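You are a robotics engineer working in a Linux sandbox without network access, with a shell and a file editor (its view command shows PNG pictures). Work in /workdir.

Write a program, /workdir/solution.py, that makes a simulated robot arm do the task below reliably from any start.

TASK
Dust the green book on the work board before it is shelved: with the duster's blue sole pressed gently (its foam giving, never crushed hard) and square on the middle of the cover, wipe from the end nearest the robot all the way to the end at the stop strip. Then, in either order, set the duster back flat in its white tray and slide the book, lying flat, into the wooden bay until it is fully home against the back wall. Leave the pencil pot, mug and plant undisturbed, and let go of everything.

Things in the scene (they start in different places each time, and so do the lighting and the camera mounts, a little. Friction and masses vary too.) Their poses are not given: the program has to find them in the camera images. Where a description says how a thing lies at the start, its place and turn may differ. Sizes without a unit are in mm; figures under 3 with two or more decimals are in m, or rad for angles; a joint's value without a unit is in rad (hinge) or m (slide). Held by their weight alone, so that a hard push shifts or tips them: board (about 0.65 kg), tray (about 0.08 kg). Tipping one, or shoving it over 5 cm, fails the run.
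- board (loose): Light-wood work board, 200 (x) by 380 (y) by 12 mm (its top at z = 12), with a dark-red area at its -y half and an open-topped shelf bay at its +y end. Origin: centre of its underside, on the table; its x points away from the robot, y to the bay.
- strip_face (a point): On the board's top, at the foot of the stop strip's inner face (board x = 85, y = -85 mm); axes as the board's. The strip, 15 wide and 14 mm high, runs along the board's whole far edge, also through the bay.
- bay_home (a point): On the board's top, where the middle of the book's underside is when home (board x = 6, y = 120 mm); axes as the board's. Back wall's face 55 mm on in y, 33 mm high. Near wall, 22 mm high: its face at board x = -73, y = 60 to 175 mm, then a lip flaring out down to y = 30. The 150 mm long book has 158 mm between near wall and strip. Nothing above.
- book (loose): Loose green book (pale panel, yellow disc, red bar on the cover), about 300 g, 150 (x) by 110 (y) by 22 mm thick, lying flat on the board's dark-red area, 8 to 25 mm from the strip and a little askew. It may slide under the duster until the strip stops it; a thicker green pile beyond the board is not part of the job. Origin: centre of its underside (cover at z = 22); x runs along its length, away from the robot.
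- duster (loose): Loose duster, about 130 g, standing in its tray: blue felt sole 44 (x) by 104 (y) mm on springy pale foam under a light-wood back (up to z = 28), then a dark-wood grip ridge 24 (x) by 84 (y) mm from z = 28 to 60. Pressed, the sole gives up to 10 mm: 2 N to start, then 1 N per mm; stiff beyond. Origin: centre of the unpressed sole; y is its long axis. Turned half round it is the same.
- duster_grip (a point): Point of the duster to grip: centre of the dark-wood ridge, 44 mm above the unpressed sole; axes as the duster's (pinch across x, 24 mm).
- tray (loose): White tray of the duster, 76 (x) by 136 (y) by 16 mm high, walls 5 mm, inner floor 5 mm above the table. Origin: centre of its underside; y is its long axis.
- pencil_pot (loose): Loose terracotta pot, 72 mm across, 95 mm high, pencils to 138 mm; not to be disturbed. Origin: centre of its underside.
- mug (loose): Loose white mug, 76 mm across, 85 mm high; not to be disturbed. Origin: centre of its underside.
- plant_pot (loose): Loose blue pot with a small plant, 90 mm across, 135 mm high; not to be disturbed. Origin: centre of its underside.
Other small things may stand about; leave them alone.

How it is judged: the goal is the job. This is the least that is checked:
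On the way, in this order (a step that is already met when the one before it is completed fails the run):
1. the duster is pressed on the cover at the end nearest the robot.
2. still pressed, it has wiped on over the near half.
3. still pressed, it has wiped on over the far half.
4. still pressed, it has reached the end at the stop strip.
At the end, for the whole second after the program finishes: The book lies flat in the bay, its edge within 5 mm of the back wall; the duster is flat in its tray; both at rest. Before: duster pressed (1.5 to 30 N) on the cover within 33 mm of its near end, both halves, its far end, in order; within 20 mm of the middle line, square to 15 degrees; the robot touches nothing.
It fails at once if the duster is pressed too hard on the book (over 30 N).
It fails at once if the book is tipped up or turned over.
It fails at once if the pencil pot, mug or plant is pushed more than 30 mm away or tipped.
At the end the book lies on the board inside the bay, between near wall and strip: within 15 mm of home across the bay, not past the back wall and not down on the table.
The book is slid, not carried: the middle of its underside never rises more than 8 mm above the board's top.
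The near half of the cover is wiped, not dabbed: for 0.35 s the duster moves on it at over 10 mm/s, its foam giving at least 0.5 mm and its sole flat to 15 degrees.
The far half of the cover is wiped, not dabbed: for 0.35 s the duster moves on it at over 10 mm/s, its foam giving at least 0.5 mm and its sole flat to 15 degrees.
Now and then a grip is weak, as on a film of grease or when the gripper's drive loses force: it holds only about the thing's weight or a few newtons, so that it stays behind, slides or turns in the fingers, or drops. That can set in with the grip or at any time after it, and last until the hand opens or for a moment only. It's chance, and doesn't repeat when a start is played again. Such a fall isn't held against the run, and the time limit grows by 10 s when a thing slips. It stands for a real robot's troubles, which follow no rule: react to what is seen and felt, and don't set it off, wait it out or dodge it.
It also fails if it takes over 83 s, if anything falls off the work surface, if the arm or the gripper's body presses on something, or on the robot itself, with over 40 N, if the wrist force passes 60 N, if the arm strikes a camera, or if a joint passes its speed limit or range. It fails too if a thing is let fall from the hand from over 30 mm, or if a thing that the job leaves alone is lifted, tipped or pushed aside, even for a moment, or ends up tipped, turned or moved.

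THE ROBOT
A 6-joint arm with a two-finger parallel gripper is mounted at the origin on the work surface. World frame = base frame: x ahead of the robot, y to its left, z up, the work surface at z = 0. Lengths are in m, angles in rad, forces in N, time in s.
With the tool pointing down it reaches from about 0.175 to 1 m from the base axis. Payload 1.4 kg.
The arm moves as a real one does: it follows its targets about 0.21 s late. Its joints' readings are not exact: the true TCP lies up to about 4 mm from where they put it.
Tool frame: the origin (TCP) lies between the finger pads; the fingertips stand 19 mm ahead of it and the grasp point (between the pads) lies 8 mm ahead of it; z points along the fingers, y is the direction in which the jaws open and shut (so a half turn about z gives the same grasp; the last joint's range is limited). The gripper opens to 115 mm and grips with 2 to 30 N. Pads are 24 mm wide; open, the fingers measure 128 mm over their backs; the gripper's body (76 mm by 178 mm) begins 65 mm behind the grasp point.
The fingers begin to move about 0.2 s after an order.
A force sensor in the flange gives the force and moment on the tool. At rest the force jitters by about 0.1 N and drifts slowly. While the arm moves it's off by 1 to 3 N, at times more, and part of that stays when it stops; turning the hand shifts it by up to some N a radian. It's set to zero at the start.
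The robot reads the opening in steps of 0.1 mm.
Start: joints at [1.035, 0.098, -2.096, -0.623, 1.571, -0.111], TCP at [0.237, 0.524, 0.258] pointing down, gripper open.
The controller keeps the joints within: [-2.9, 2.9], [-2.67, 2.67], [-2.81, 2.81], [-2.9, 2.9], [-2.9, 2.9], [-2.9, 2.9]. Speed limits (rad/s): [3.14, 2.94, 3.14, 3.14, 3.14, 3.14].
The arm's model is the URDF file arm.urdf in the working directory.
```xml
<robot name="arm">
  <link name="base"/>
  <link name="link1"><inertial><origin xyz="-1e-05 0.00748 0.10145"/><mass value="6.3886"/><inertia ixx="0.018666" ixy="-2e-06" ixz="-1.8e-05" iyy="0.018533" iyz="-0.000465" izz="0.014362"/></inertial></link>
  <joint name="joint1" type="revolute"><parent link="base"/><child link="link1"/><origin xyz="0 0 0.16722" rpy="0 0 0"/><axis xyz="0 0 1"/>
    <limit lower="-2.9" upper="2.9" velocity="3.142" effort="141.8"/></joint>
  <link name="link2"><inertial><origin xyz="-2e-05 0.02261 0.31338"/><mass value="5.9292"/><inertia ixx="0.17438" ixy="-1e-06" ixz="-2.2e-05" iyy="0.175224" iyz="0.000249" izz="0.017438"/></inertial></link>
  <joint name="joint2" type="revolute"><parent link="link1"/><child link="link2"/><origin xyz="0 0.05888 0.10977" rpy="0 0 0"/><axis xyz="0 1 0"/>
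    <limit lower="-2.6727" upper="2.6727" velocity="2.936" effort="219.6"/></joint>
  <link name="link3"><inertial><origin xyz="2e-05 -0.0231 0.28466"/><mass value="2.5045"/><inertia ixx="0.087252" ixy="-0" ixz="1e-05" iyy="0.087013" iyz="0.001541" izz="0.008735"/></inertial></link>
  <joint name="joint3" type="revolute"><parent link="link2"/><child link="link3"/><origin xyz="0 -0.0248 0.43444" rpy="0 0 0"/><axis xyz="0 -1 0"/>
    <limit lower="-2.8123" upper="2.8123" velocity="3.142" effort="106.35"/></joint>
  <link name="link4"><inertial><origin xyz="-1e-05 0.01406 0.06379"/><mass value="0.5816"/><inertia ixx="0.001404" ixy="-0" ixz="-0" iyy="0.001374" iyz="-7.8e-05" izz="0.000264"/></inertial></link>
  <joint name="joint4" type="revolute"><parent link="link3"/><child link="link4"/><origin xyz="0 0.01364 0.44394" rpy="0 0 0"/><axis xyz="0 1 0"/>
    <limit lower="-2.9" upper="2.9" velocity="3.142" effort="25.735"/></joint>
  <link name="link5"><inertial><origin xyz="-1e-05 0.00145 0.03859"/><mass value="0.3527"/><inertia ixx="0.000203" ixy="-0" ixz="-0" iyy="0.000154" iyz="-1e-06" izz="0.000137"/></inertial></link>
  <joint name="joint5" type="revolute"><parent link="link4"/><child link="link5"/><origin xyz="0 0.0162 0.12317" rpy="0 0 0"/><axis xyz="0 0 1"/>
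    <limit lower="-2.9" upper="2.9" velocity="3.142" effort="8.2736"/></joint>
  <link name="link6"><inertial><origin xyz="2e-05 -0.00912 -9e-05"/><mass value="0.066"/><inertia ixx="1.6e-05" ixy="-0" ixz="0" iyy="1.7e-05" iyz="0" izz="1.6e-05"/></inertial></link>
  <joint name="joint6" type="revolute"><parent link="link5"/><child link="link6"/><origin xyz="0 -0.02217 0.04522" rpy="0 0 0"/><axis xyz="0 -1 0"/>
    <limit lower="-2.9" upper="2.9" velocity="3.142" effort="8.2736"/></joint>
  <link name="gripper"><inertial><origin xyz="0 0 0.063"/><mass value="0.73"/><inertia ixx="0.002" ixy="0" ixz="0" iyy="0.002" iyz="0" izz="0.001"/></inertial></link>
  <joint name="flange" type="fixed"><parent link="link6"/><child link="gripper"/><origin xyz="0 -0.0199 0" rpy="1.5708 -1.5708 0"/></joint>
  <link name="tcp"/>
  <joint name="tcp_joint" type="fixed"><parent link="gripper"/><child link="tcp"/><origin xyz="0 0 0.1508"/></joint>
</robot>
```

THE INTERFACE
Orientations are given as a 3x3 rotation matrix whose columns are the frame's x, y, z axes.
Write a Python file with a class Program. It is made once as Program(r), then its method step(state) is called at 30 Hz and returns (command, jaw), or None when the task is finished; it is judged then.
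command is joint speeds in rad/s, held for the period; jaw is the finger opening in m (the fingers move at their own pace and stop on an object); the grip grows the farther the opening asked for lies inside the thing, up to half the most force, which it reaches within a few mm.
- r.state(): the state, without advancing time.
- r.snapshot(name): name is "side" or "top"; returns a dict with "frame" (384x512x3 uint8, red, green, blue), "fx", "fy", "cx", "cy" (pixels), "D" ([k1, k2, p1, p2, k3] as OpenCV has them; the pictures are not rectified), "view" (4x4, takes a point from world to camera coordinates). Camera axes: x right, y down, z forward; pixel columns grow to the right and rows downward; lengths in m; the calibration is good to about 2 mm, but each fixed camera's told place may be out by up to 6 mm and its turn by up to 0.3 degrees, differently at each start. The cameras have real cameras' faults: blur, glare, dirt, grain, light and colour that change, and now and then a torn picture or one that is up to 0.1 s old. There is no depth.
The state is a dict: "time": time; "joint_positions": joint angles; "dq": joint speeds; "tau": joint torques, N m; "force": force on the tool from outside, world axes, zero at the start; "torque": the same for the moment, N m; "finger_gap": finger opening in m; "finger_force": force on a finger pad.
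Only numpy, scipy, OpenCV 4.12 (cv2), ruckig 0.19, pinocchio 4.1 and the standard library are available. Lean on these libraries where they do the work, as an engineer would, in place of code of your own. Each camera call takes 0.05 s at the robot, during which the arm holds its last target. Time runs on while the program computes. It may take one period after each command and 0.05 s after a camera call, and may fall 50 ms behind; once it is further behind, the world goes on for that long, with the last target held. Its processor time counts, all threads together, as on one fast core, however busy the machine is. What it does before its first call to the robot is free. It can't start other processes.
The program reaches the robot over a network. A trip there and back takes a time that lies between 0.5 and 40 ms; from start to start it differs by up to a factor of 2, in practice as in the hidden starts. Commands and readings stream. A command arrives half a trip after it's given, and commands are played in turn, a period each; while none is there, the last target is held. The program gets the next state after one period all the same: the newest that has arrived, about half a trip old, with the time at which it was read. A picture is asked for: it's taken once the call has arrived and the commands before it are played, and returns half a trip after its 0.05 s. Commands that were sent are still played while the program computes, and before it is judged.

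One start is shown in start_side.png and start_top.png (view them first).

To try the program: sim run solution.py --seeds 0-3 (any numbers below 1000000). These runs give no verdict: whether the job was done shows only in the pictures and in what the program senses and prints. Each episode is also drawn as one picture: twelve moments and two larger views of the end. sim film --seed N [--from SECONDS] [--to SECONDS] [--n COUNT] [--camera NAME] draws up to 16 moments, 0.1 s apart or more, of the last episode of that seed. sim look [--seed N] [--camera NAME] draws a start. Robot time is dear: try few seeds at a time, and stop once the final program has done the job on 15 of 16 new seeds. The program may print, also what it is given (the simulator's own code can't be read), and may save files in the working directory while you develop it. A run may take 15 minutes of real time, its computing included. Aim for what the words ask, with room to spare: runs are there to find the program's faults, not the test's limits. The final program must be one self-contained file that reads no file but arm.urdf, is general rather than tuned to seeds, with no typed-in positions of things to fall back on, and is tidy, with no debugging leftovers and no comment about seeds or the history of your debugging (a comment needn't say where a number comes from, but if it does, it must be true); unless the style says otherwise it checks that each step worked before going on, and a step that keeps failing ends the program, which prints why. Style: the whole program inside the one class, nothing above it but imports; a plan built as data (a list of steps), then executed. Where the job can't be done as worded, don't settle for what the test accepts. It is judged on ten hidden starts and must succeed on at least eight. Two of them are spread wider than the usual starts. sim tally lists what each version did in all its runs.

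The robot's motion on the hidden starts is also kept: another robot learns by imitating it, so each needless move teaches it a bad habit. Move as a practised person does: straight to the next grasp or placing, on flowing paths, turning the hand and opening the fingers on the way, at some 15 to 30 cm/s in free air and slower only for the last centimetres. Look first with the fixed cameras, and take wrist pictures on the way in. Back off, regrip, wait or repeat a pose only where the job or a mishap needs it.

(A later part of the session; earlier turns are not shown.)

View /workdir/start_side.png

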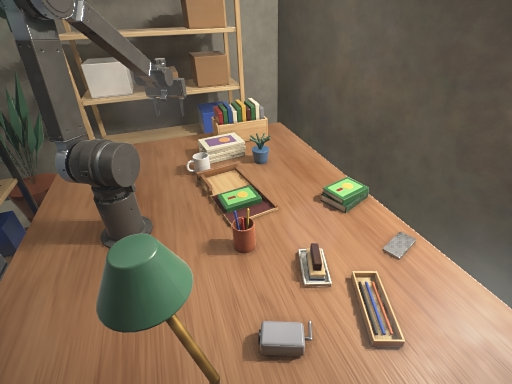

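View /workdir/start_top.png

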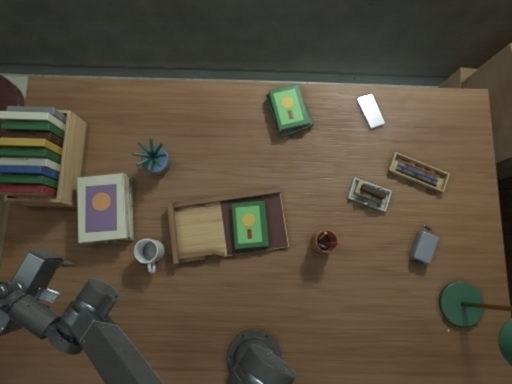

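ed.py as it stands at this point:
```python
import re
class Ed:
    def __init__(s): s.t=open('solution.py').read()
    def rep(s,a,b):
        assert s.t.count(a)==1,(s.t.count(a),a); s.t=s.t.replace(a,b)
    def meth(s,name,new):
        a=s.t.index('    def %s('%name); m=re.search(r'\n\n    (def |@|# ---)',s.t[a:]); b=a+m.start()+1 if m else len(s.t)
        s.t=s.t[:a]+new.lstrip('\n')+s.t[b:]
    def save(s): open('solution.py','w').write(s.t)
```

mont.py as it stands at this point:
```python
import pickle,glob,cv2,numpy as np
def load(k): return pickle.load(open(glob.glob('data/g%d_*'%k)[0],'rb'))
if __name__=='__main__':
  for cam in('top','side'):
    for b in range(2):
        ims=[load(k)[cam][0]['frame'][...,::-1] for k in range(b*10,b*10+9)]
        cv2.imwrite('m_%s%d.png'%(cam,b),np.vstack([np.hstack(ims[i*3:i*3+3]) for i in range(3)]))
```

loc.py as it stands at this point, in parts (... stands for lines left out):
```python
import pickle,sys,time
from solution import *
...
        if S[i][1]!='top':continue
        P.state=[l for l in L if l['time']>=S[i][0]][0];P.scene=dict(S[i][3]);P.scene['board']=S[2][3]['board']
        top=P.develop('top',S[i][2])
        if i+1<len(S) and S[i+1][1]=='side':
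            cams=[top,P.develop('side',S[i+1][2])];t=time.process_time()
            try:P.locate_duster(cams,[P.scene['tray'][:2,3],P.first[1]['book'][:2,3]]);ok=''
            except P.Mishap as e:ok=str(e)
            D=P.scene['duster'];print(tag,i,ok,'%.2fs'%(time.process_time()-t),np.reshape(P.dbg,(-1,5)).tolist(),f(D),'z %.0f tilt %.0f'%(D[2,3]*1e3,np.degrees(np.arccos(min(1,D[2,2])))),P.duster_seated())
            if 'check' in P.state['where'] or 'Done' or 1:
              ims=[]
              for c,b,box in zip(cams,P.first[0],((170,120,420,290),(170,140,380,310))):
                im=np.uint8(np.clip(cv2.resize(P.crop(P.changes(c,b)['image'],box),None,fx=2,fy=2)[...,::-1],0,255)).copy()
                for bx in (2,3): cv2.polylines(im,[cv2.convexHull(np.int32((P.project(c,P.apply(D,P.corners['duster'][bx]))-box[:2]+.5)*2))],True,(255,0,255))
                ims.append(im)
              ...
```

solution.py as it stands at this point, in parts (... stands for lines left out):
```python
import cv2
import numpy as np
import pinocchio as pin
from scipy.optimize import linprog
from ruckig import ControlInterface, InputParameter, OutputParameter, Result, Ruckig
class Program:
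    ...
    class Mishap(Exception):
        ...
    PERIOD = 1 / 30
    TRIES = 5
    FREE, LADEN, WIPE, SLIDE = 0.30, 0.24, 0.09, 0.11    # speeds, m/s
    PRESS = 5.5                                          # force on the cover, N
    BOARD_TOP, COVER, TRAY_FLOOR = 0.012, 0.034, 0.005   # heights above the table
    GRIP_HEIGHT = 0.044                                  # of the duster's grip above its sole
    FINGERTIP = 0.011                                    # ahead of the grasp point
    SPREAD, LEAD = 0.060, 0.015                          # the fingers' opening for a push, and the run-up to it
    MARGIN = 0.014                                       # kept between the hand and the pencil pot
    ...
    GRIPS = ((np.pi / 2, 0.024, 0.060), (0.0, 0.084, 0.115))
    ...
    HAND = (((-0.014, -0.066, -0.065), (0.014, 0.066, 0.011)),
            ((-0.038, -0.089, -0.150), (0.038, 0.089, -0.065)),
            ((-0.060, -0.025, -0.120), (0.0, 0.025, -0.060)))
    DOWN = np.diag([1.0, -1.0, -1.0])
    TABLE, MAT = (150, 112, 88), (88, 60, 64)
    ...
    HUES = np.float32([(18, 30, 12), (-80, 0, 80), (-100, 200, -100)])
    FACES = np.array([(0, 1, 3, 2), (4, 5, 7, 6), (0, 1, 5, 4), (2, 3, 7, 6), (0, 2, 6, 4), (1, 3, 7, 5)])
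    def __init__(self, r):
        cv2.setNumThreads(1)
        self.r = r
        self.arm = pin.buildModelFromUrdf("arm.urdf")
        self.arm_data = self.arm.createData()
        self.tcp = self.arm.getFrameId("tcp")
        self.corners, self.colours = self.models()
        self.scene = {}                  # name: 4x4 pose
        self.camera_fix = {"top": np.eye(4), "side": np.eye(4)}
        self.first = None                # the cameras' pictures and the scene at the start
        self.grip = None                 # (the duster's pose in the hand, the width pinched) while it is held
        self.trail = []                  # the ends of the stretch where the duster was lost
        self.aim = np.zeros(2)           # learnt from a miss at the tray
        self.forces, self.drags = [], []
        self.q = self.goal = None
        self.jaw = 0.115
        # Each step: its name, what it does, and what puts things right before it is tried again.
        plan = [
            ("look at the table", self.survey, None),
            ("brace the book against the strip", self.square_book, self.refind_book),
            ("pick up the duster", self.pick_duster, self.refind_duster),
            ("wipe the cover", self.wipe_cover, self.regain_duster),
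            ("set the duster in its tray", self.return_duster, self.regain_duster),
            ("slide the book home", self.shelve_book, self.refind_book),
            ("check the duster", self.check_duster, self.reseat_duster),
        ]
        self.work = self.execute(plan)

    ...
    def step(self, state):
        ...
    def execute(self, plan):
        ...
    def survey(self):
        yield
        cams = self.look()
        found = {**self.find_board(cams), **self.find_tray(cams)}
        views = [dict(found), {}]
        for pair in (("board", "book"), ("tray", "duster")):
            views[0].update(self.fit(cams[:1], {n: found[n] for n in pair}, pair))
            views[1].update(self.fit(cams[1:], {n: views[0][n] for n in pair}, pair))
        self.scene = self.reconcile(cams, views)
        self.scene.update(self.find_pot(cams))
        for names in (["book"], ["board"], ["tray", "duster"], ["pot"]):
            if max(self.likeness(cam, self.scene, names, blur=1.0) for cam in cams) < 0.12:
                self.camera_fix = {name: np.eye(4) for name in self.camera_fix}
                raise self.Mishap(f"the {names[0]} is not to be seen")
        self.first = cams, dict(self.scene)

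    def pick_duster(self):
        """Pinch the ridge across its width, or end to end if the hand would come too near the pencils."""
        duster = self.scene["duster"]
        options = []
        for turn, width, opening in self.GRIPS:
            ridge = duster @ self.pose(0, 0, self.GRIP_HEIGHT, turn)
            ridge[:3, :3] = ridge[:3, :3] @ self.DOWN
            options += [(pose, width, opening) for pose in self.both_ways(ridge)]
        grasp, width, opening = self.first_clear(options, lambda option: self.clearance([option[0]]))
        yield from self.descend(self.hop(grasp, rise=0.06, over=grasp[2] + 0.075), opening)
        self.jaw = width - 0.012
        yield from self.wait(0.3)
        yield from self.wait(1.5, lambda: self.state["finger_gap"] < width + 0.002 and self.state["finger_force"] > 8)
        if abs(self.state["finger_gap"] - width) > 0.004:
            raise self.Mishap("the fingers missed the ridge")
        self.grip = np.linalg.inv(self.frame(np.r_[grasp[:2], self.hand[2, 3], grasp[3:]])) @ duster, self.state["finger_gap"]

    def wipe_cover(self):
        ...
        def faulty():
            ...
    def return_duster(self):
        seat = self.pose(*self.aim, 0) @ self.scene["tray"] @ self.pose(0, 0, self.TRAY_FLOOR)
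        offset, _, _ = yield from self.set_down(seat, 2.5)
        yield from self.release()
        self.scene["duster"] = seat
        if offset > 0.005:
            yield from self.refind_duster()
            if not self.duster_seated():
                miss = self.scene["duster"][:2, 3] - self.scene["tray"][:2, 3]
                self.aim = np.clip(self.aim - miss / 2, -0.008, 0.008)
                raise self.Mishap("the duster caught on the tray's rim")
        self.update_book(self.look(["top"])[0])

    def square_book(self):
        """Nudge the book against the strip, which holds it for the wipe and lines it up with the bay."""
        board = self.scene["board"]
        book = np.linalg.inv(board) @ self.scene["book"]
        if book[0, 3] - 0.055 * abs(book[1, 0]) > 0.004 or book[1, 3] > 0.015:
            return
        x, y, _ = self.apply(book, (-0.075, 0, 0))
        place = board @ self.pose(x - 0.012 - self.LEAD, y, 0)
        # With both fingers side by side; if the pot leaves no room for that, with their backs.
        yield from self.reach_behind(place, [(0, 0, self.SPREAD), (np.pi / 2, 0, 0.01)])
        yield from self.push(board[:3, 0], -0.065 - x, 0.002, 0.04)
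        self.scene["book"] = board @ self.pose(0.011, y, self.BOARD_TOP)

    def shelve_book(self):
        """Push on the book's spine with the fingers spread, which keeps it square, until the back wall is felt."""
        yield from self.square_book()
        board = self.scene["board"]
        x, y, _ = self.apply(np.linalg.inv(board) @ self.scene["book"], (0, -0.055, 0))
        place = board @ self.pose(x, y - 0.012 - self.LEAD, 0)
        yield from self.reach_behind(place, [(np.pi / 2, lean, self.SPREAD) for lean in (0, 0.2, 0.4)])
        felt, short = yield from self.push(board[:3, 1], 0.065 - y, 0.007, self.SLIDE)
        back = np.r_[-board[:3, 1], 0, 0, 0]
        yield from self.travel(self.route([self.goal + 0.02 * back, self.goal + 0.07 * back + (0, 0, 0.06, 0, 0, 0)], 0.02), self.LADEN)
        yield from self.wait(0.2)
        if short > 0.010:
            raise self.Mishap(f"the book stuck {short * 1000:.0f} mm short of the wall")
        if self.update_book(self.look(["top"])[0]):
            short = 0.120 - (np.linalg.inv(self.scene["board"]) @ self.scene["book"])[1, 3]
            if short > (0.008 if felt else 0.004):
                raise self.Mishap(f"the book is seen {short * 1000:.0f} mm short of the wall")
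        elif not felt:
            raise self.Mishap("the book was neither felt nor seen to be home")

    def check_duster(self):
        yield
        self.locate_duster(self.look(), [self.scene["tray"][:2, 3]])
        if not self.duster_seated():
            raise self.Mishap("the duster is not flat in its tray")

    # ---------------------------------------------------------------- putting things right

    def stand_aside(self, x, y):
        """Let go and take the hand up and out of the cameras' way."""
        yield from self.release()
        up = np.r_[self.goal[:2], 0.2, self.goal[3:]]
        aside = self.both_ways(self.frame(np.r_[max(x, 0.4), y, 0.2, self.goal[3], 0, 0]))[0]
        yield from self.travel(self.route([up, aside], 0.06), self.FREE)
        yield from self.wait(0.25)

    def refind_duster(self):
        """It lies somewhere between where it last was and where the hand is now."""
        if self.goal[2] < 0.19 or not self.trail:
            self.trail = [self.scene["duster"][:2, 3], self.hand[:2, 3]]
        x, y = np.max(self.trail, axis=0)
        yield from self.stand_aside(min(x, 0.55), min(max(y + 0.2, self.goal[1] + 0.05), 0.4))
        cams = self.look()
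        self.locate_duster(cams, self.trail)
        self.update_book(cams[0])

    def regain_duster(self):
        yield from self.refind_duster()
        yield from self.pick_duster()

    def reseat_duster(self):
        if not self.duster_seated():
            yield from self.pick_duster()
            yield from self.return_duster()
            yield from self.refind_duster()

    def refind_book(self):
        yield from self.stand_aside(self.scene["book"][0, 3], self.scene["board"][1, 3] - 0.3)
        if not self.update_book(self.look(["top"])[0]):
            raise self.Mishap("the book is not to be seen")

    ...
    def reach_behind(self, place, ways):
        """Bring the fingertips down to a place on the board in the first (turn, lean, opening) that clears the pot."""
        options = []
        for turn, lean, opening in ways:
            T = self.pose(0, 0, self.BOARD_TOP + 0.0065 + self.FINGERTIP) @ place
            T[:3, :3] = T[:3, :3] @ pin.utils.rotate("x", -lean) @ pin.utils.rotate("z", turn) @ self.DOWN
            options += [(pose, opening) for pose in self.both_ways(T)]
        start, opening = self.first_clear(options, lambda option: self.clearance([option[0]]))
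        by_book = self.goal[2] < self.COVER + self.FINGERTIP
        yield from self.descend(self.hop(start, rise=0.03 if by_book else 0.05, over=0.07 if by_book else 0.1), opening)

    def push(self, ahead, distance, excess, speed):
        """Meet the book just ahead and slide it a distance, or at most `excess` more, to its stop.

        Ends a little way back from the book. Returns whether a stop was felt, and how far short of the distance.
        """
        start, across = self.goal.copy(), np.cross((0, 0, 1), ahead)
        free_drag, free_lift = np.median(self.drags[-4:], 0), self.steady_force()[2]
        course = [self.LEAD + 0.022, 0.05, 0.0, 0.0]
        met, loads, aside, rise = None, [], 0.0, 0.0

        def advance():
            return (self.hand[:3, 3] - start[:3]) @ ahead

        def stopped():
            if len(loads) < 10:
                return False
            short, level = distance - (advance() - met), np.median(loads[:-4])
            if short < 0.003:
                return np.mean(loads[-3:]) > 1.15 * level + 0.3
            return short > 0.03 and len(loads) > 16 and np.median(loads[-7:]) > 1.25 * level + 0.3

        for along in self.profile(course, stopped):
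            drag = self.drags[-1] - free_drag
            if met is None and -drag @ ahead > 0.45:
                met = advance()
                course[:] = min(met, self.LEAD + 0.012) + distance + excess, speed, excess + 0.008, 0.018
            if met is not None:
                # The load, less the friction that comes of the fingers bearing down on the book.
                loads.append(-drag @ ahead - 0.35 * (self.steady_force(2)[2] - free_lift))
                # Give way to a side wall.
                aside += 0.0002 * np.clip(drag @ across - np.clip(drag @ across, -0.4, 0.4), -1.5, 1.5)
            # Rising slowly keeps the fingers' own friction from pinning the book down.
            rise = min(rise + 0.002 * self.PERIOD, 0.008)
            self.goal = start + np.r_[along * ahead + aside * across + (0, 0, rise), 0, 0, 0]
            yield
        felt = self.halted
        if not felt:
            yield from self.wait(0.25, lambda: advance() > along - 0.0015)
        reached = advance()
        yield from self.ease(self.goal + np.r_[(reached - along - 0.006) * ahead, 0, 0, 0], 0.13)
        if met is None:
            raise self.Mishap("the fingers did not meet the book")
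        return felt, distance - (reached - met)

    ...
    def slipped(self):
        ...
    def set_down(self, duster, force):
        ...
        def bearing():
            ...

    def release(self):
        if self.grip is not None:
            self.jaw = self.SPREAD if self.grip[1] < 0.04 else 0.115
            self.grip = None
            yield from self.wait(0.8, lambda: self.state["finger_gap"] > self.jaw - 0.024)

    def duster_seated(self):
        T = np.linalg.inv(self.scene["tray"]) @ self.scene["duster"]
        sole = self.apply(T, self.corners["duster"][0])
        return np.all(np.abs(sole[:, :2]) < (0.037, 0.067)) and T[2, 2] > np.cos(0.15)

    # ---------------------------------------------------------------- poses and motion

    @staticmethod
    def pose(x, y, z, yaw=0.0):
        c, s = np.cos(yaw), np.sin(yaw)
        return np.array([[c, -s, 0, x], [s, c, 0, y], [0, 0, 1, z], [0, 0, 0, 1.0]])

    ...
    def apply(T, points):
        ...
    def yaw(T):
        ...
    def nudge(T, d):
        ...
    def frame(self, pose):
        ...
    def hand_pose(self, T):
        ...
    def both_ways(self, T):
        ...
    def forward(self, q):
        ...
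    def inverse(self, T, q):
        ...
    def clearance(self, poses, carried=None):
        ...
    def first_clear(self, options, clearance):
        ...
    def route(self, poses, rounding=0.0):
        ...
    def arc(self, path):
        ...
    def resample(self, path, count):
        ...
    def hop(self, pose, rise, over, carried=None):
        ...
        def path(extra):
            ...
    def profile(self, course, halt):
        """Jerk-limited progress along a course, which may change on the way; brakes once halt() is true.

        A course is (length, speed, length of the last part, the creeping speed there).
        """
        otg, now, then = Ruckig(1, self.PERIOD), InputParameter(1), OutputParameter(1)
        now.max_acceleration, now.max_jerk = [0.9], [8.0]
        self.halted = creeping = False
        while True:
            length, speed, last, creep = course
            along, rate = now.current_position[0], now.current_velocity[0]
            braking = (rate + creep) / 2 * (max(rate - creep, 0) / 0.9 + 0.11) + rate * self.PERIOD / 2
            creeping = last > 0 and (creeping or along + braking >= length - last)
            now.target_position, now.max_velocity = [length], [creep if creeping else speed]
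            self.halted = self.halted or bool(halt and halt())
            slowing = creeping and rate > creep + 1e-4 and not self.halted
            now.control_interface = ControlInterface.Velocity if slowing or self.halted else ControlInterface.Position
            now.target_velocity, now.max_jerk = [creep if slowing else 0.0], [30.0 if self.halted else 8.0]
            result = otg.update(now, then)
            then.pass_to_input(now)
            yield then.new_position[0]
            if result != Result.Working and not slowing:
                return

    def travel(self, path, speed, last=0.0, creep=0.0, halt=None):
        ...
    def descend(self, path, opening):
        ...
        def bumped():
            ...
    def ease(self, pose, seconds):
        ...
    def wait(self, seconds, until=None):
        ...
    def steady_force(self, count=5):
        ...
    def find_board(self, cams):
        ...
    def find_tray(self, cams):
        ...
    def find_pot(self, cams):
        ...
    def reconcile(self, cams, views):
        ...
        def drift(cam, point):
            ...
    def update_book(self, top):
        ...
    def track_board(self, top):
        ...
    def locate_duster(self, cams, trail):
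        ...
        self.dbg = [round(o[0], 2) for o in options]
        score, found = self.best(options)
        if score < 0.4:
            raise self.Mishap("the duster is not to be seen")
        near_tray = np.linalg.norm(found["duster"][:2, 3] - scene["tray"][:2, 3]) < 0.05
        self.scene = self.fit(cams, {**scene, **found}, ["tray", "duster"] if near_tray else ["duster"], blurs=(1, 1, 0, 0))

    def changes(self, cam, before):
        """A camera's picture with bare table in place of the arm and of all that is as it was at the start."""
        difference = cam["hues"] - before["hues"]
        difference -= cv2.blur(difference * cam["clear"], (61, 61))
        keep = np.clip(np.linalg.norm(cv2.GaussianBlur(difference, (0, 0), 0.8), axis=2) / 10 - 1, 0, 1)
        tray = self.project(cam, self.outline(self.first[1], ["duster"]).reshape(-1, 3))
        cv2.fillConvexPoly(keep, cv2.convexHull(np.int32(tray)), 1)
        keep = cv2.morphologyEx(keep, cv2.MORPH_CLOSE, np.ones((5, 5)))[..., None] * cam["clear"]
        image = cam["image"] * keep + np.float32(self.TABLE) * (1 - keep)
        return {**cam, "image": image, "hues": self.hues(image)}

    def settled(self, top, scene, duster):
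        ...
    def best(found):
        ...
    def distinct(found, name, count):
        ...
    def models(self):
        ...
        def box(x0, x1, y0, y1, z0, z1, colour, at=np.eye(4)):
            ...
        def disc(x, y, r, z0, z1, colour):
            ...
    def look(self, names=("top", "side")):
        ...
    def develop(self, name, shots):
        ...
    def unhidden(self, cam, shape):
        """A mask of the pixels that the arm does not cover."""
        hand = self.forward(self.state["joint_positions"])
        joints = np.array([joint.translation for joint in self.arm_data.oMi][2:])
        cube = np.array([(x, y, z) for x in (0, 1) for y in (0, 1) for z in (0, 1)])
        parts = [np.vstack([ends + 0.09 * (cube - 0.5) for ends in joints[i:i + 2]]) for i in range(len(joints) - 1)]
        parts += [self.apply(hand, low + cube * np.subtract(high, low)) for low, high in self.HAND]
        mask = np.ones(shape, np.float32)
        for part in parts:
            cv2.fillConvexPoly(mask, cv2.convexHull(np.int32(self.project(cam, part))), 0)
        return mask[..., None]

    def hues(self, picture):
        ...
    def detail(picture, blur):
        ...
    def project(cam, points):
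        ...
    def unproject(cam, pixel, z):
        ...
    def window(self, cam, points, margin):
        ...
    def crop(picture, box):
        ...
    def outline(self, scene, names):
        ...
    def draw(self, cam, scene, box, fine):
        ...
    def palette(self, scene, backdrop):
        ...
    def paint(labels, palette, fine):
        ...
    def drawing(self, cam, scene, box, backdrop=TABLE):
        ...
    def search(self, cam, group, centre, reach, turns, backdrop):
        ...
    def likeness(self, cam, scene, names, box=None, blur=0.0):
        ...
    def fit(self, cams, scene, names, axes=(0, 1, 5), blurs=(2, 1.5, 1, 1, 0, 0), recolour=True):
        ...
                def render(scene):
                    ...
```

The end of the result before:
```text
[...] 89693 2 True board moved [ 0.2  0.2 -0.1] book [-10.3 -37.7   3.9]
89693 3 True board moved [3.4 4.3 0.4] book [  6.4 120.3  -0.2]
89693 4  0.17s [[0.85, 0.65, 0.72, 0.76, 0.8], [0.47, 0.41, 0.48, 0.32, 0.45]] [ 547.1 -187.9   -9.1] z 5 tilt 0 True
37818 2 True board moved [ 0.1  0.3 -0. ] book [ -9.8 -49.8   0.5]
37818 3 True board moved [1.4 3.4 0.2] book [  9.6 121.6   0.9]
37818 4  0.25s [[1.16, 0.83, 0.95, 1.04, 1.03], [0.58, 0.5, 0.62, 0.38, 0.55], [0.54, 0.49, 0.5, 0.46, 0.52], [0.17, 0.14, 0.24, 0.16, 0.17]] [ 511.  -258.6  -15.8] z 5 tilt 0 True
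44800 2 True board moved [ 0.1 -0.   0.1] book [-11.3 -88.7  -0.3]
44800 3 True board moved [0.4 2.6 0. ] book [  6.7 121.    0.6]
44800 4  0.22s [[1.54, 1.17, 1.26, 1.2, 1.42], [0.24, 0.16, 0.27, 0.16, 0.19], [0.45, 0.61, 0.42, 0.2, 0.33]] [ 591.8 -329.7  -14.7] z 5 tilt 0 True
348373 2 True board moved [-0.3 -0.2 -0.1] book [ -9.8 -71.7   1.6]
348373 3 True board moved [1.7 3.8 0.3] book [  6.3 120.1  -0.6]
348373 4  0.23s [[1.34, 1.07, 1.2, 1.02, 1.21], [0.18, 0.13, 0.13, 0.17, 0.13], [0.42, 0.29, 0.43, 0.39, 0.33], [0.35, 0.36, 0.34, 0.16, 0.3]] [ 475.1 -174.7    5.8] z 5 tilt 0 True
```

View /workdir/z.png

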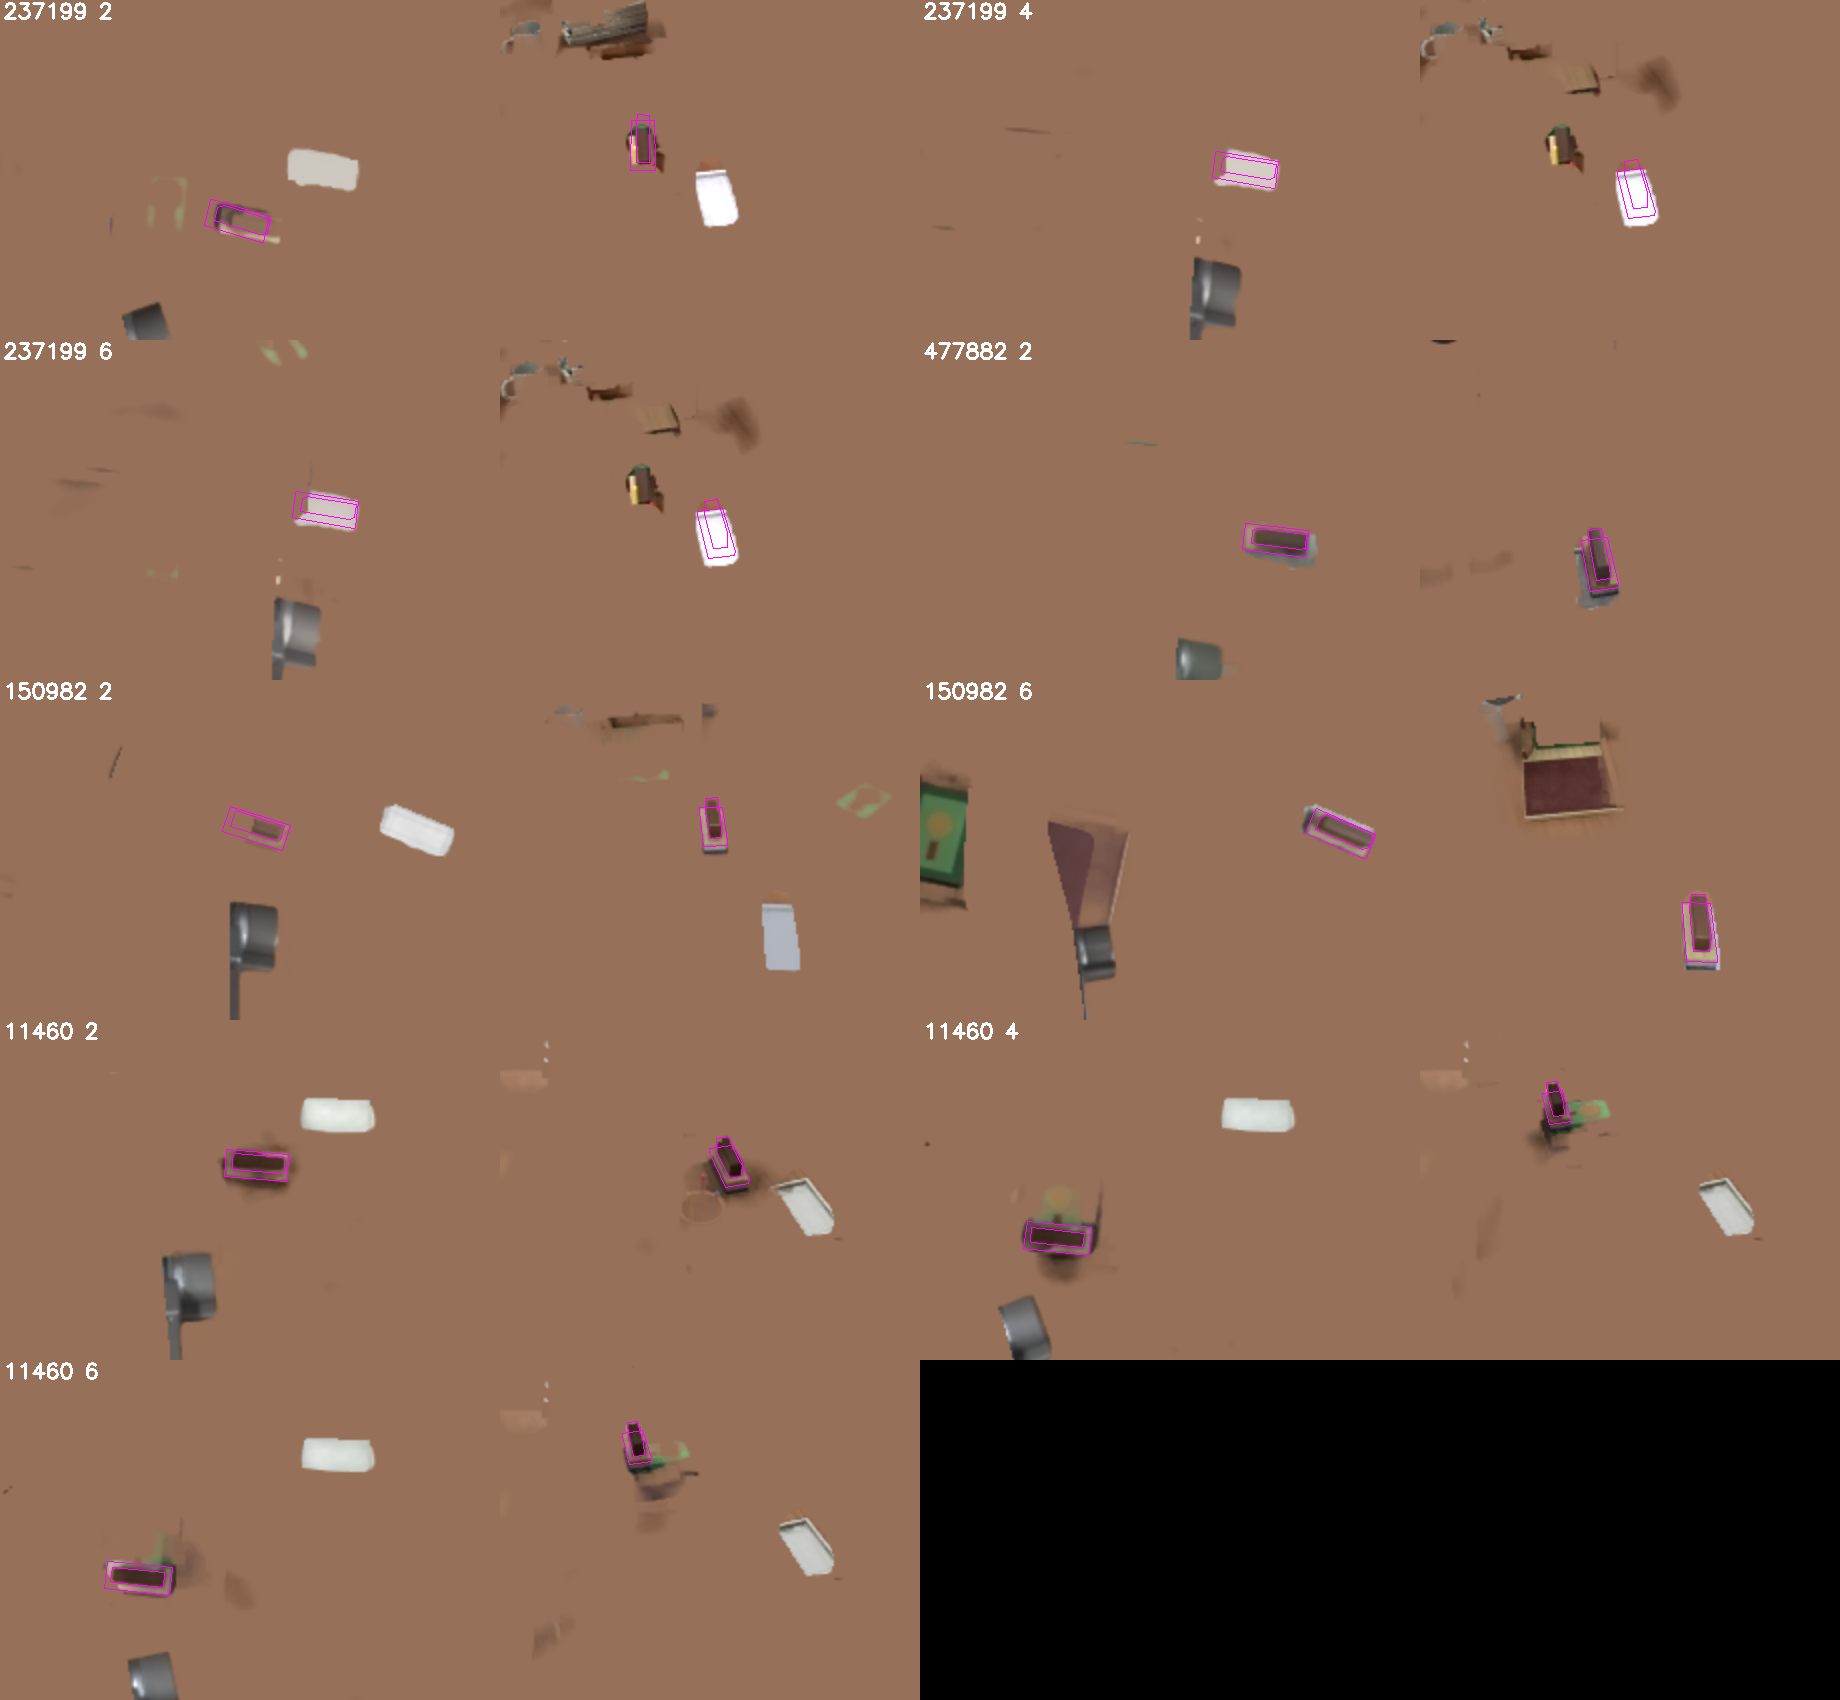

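```bash
cd /workdir; python3 - <<'E'
from ed import Ed
e=Ed()
e.rep('''            along, rate = now.current_position[0], now.current_velocity[0]
            braking = (rate + creep) / 2 * (max(rate - creep, 0) / 0.9 + 0.11) + rate * self.PERIOD / 2
''','''            along, rate = now.current_position[0], now.current_velocity[0]
            easing = max(now.current_acceleration[0], 0) / 8.0
            peak = rate + 4.0 * easing ** 2
            braking = peak * (easing + self.PERIOD) + (peak + creep) / 2 * (max(peak - creep, 0) / 0.9 + 0.11)
''')
e.rep("slowing = creeping and rate > creep + 1e-4","slowing = creeping and peak > creep + 1e-4")
e.rep('''        self.scene.update(self.find_pot(cams))
''','''        self.scene = self.fit(cams, self.scene, ["board"], blurs=(2, 1, 1, 0, 0))
        self.scene.update(self.find_pot(cams))
''')
e.rep("self.push(board[:3, 0], -0.065 - x, 0.002, 0.04)","self.push(board[:3, 0], -0.065 - x, (0.005, 0.009), 0.04)")
e.rep("self.push(board[:3, 1], 0.065 - y, 0.007, self.SLIDE)","self.push(board[:3, 1], 0.065 - y, (0.004, 0.009), self.SLIDE)")
e.rep('''    def push(self, ahead, distance, excess, speed):
        """Meet the book just ahead and slide it a distance, or at most `excess` more, to its stop.
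''','''    def push(self, ahead, distance, doubt, speed):
        """Meet the book just ahead and slide it to its stop, expected within `doubt` (less, more) of a distance.
''')
e.rep("distance + excess, speed, excess + 0.008, 0.018","distance + doubt[1], speed, sum(doubt) + 0.003, 0.018")
e.rep("if short < 0.003:","if short < doubt[0]:")
e.rep('''        if offset > 0.005:
            yield from self.refind_duster()
            if not self.duster_seated():
                miss = self.scene["duster"][:2, 3] - self.scene["tray"][:2, 3]
                self.aim = np.clip(self.aim - miss / 2, -0.008, 0.008)
                raise self.Mishap("the duster caught on the tray's rim")
''','''        self.caught = offset > 0.005
        if self.caught:
            raise self.Mishap(f"the duster touched {offset * 1000:.0f} mm above the tray's floor")
''')
e.rep('''        self.aim = np.zeros(2)           # learnt from a miss at the tray
''','''        self.caught = False              # the duster was let go above the tray's floor
        self.aim = np.zeros(2)           # learnt from such a miss
''')
e.rep('''        self.update_book(cams[0])
''','''        self.update_book(cams[0])
        if self.caught:
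            miss = self.scene["duster"][:2, 3] - self.scene["tray"][:2, 3]
            self.aim, self.caught = np.clip(self.aim - miss / 2, -0.007, 0.007), False
''')
e.meth('check_duster','''
    def check_duster(self):
        """It was felt to reach the tray's floor; see that it is still there."""
        yield
        cams, pair = self.look(), ("tray", "duster")
        seen = self.fit(cams, {name: self.scene[name] for name in pair}, pair)
        T = np.linalg.inv(seen["tray"]) @ seen["duster"]
        if np.abs(T[:2, 3]).max() > 0.015 or max(self.likeness(cam, seen, ["duster"], blur=1.0) for cam in cams) < 0.3:
            raise self.Mishap("the duster is not seen in its tray")
        self.scene.update(seen)
''')
e.meth('reseat_duster','''
    def reseat_duster(self):
        yield from self.regain_duster()
        yield from self.return_duster()
        yield from self.stand_aside(*self.scene["tray"][:2, 3] + (0, 0.25))
''')
a=e.t.index("    def duster_seated");b=e.t.index("    # ---------------------------------------------------------------- poses and motion")
e.t=e.t[:a]+e.t[b:]
a=e.t.index("        options = []\n        for _, hit in self.distinct(hits");b=e.t.index("    def changes(")
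e.t=e.t[:a]+'''
        def placed(duster):
            return {**scene, "duster": self.settled(cams[0], scene, duster)}

        def score(option):
            alone = {"duster": option["duster"]}
            return (sum(self.likeness(cam, alone, alone, blur=1.0) for cam in changes)
                    + sum(self.likeness(cam, option, alone, blur=1.0) for cam in cams)) / 4

        option = max((placed(hit["duster"]) for _, hit in self.distinct(hits, "duster", 4)), key=score)
        if np.linalg.norm(option["duster"][:2, 3] - scene["tray"][:2, 3]) < 0.05:
            scene["tray"] = self.fit(cams, option, ["tray", "duster"])["tray"]
        # At an edge it may lie on it or beside it, so try it from a few places round about.
        options = []
        for shift in ((0, 0), (0.008, 0), (-0.008, 0), (0, 0.012), (0, -0.012)):
            duster = option["duster"] @ self.pose(*shift, 0)
            for blurs in ((1.5, 1), (1, 0)):
                duster = self.fit(cams, placed(duster), ["duster"], blurs=blurs, recolour=False)["duster"]
            options.append(placed(duster))
        option = max(options, key=score)
        self.dbg = [round(score(o), 2) for o in options]
        if score(option) < 0.22 or option["duster"][2, 2] < 0.85:
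            raise self.Mishap("the duster is not to be seen standing on its sole")
        self.scene = option

'''+e.t[b:]
e.rep("keep = cv2.morphologyEx(keep, cv2.MORPH_CLOSE, np.ones((5, 5)))[..., None]","keep = cv2.dilate(keep, np.ones((5, 5)))[..., None]")
e.rep('''        joints = np.array([joint.translation for joint in self.arm_data.oMi][2:])
''','''        joints = [joint.translation for joint in self.arm_data.oMi][2:]
        joints = np.array(joints[:2] + [self.arm_data.oMi[4].act(np.array([0, -0.07, 0]))] + joints[2:])
''')
e.save()
E
python3 - <<'E'
from solution import *
P=Program(None);rng=np.random.default_rng(0);w=[]
for i in range(2000):
    c=[rng.uniform(.005,.4),rng.choice([.3,.24,.11,.04]),rng.uniform(.01,.022),0];c[3]=min(c[1],rng.choice([.07,.025,.018]))
    s=np.array(list(P.profile(c,None)));v=np.diff(s,prepend=0)*30;w.append((s.max()-c[0],-v.min(),abs(s[-1]-c[0]),(v[s>c[0]-c[2]+.003]/c[3]).max()))
print(np.max(w,0))
E
sed -i 's/,P.duster_seated())/)/' loc.py; OMP_NUM_THREADS=1 python3 loc.py 237199 477882 150982 11460 89693 503081 99565 | grep -v board
cat > off2.py <<'E'
import pickle,glob
from solution import *
from mont import load
from multiprocessing import Pool
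class R:
    def __init__(s,d): s.d=d;s.i=0
    def snapshot(s,n): s.i+=1;return s.d[n][s.i%3]
st=load(0)['st']
def run(k):
    if isinstance(k,int): d=load(k)
    else: S=pickle.load(open(k,'rb'))['shots'];d={s[1]:s[2] for s in S[:2]}
    P=Program(R(d));P.step(st);P.step(st);s=P.scene;T=np.linalg.inv(s['board'])@s['book'];th=P.yaw(T)
    return k,np.round([T[0,3]*1e3,T[1,3]*1e3,np.degrees(th)],1),round(P.likeness(P.first[0][0],s,['pot'],blur=1),2),round(P.likeness(P.first[0][1],s,['pot'],blur=1),2)
print(*Pool(4).map(run,list(range(50))+glob.glob('logs/*.pkl')),sep='\n')
E
OMP_NUM_THREADS=1 python3 off2.py | sed 's/array//' | paste - -
```

View /workdir/z.png

```text
[3.84669964e-03 3.08843763e-02 5.55111512e-17 5.93750000e+00]
237199 2  0.31s [[0.3, 0.26, 0.3, 0.28, 0.23]] [421.  -74.6 -13.9] z 18 tilt 19
237199 4 the duster is not to be seen standing on its sole 0.29s [[0.15, 0.12, 0.14, 0.12, 0.12]] [ 503.8 -238.8  -10.7] z 5 tilt 0
237199 6 the duster is not to be seen standing on its sole 0.28s [[0.1, 0.08, 0.04, 0.08, 0.1]] [ 503.8 -238.8  -10.7] z 5 tilt 0
237199 10  0.36s [[0.52, 0.51, 0.52, 0.53, 0.53]] [ 510.2 -238.   -13. ] z 5 tilt 0
477882 2  0.37s [[0.44, 0.57, 0.26, 0.44, 0.12]] [ 435.1 -282.5   -8.8] z 11 tilt 17
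477882 6  0.30s [[0.31, 0.2, 0.28, 0.21, 0.27]] [656.8  86.5  -4.6] z 26 tilt 28
150982 2  0.36s [[0.81, 0.82, 0.81, 0.81, 0.81]] [ 522.  -108.9  -17. ] z 0 tilt 0
150982 6  0.47s [[0.33, 0.33, 0.34, 0.34, 0.66]] [ 520.5 -382.1  -22.4] z 5 tilt 0
11460 2  0.30s [[0.66, 0.66, 0.66, 0.58, 0.65]] [ 547.9 -133.1   -4.8] z 0 tilt 0
11460 4  0.30s [[0.44, 0.43, 0.41, 0.42, 0.45]] [384.1  60.8  -4.4] z 34 tilt 1
11460 6  0.29s [[0.66, 0.66, 0.66, 0.66, 0.66]] [418.5  60.7  -5.5] z 34 tilt 1
89693 4  0.27s [[0.21, 0.15, 0.1, 0.12, 0.24]] [560.2   5.4 -12.3] z 19 tilt 19
503081 2 the duster is not to be seen standing on its sole 0.34s [[0.17, 0.15, 0.15, 0.13, 0.16]] [ 370.  -348.3   -6.9] z 5 tilt 0
503081 4 the duster is not to be seen standing on its sole 0.32s [[0.15, 0.15, 0.04, 0.1, 0.12]] [ 370.  -348.3   -6.9] z 5 tilt 0
503081 6 the duster is not to be seen standing on its sole 0.33s [[0.12, 0.12, 0.12, 0.09, 0.07]] [ 363.9 -363.6   -4.3] z 5 tilt 0
99565 2 the duster is not to be seen standing on its sole 0.30s [[0.07, 0.07, 0.07, 0.06, 0.06]] [ 520.5 -405.7  -13.4] z 5 tilt 0
(0, ([-11.7, -34.4,   1.5]), 0.16, 0.25)	(1, ([-10.6, -80.7,  -0.7]), 0.23, 0.29)
(2, ([ -7. , -40.5,  -3.3]), 0.14, 0.46)	(3, ([-15. , -87.8,  -3.6]), 0.2, 0.48)
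(4, ([-13.3, -86.6,  -2.7]), 0.33, 0.38)	(5, ([-13.8, -65.1,  -1.4]), 0.33, 0.21)
(6, ([  1.7, -70.9,  -0.8]), 0.29, 0.25)	(7, ([-11.8, -64.6,  -3.3]), 0.22, 0.46)
(8, ([ -0.8, -28.3,  -0.9]), 0.45, 0.19)	(9, ([-11.8, -41.6,   1.5]), 0.42, 0.65)
(10, ([ -9. , -90.5,   2.8]), 0.27, 0.47)	(11, ([-11.8, -58. ,  -2.5]), 0.38, 0.26)
(12, ([ -8.9, -77. ,   2.4]), 0.48, 0.19)	(13, ([-11.8, -95.8,   0.1]), 0.38, 0.32)
(14, ([-10.4, -64. ,  -0.7]), 0.7, 0.51)	(15, ([ -2.8, -59.7,  -1.3]), 0.66, 0.33)
(16, ([-14.6, -65.1,   0.6]), 0.19, 0.59)	(17, ([  -9.2, -102.9,    2.5]), 0.55, 0.32)
(18, ([ -5.3, -97.7,   0.8]), 0.21, 0.4)	(19, ([  -8.1, -111.6,   -0. ]), 0.61, 0.43)
(20, ([ -5.4, -70.4,   2.3]), 0.36, 0.42)	(21, ([ -7.6, -61. ,  -3.1]), 0.54, 0.35)
(22, ([ -8.4, -67. ,   3.9]), 0.5, 0.25)	(23, ([ -4.3, -70.7,  -3.3]), 0.36, 0.64)
(24, ([-11.9, -92.3,  -3.4]), 0.14, 0.66)	(25, ([-12.9, -72.4,   1.2]), 0.56, 0.4)
(26, ([ -9.9, -72.2,  -2.3]), 0.25, 0.35)	(27, ([ -0.1, -19.4,  -3.3]), 0.48, 0.55)
(28, ([-10.1, -90.7,  -1.8]), 0.21, 0.37)	(29, ([-13.1, -89.2,   3.2]), 0.67, 0.34)
(30, ([  1.3, -58.1,  -3.4]), 0.43, 0.54)	(31, ([ -8.5, -55. ,  -0.7]), 0.22, 0.32)
(32, ([-15.5, -78.8,   1.2]), 0.17, 0.45)	(33, ([-10. , -76.1,   0.4]), 0.26, 0.54)
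(34, ([ -9.2, -66.2,   3.4]), 0.43, 0.29)	(35, ([-13.1, -99.6,   3.3]), 0.3, 0.41)
(36, ([ -4.8, -49.3,   3.5]), 0.57, 0.35)	(37, ([  -9.5, -114.6,   -3.5]), 0.28, 0.34)
(38, ([  0.7, -99.4,  -0.7]), 0.67, 0.35)	(39, ([  -5.6, -103.7,   -2.7]), 0.6, 0.58)
(40, ([  -5.3, -105.4,   -1. ]), 0.28, 0.49)	(41, ([ -7.6, -67.8,   0.6]), 0.49, 0.41)
(42, ([-11.6, -71. ,   1.5]), 0.5, 0.32)	(43, ([ -4.8, -93. ,  -1.7]), 0.25, 0.43)
(44, ([ -8.2, -97.9,   0.6]), 0.46, 0.45)	(45, ([-13. , -96.9,  -1.8]), 0.22, 0.41)
(46, ([  -6.2, -104.5,    2.8]), 0.27, 0.61)	(47, ([  0.7, -61.8,   2.5]), 0.51, 0.37)
(48, ([-13.3, -40.3,  -0.5]), 0.21, 0.29)	(49, ([  -1.9, -111.5,    1.7]), 0.38, 0.67)
('logs/150982.pkl', ([-14.3, -70.2,  -0.4]), 0.44, 0.31)	('logs/237199.pkl', ([-13.7, -85.8,   0.7]), 0.58, 0.23)
('logs/44800.pkl', ([-12.3, -88.5,  -0.9]), 0.59, 0.37)	('logs/99565.pkl', ([ -9.2, -94.8,   4. ]), 0.26, 0.48)
('logs/503081.pkl', ([  -9.6, -117.9,    1.2]), 0.42, 0.23)	('logs/477882.pkl', ([ -2.7, -81. ,  -1.7]), 0.48, 0.64)
('logs/78552.pkl', ([-13.4, -86.6,  -2.6]), 0.33, 0.38)	('logs/348373.pkl', ([-10.2, -72.2,   1.6]), 0.33, 0.31)
('logs/89693.pkl', ([-10.3, -36.6,   3.2]), 0.14, 0.26)	('logs/11460.pkl', ([ -9.3, -58.1,  -2.6]), 0.14, 0.49)
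('logs/37818.pkl', ([ -9.6, -49.7,   0.8]), 0.57, 0.39)
```

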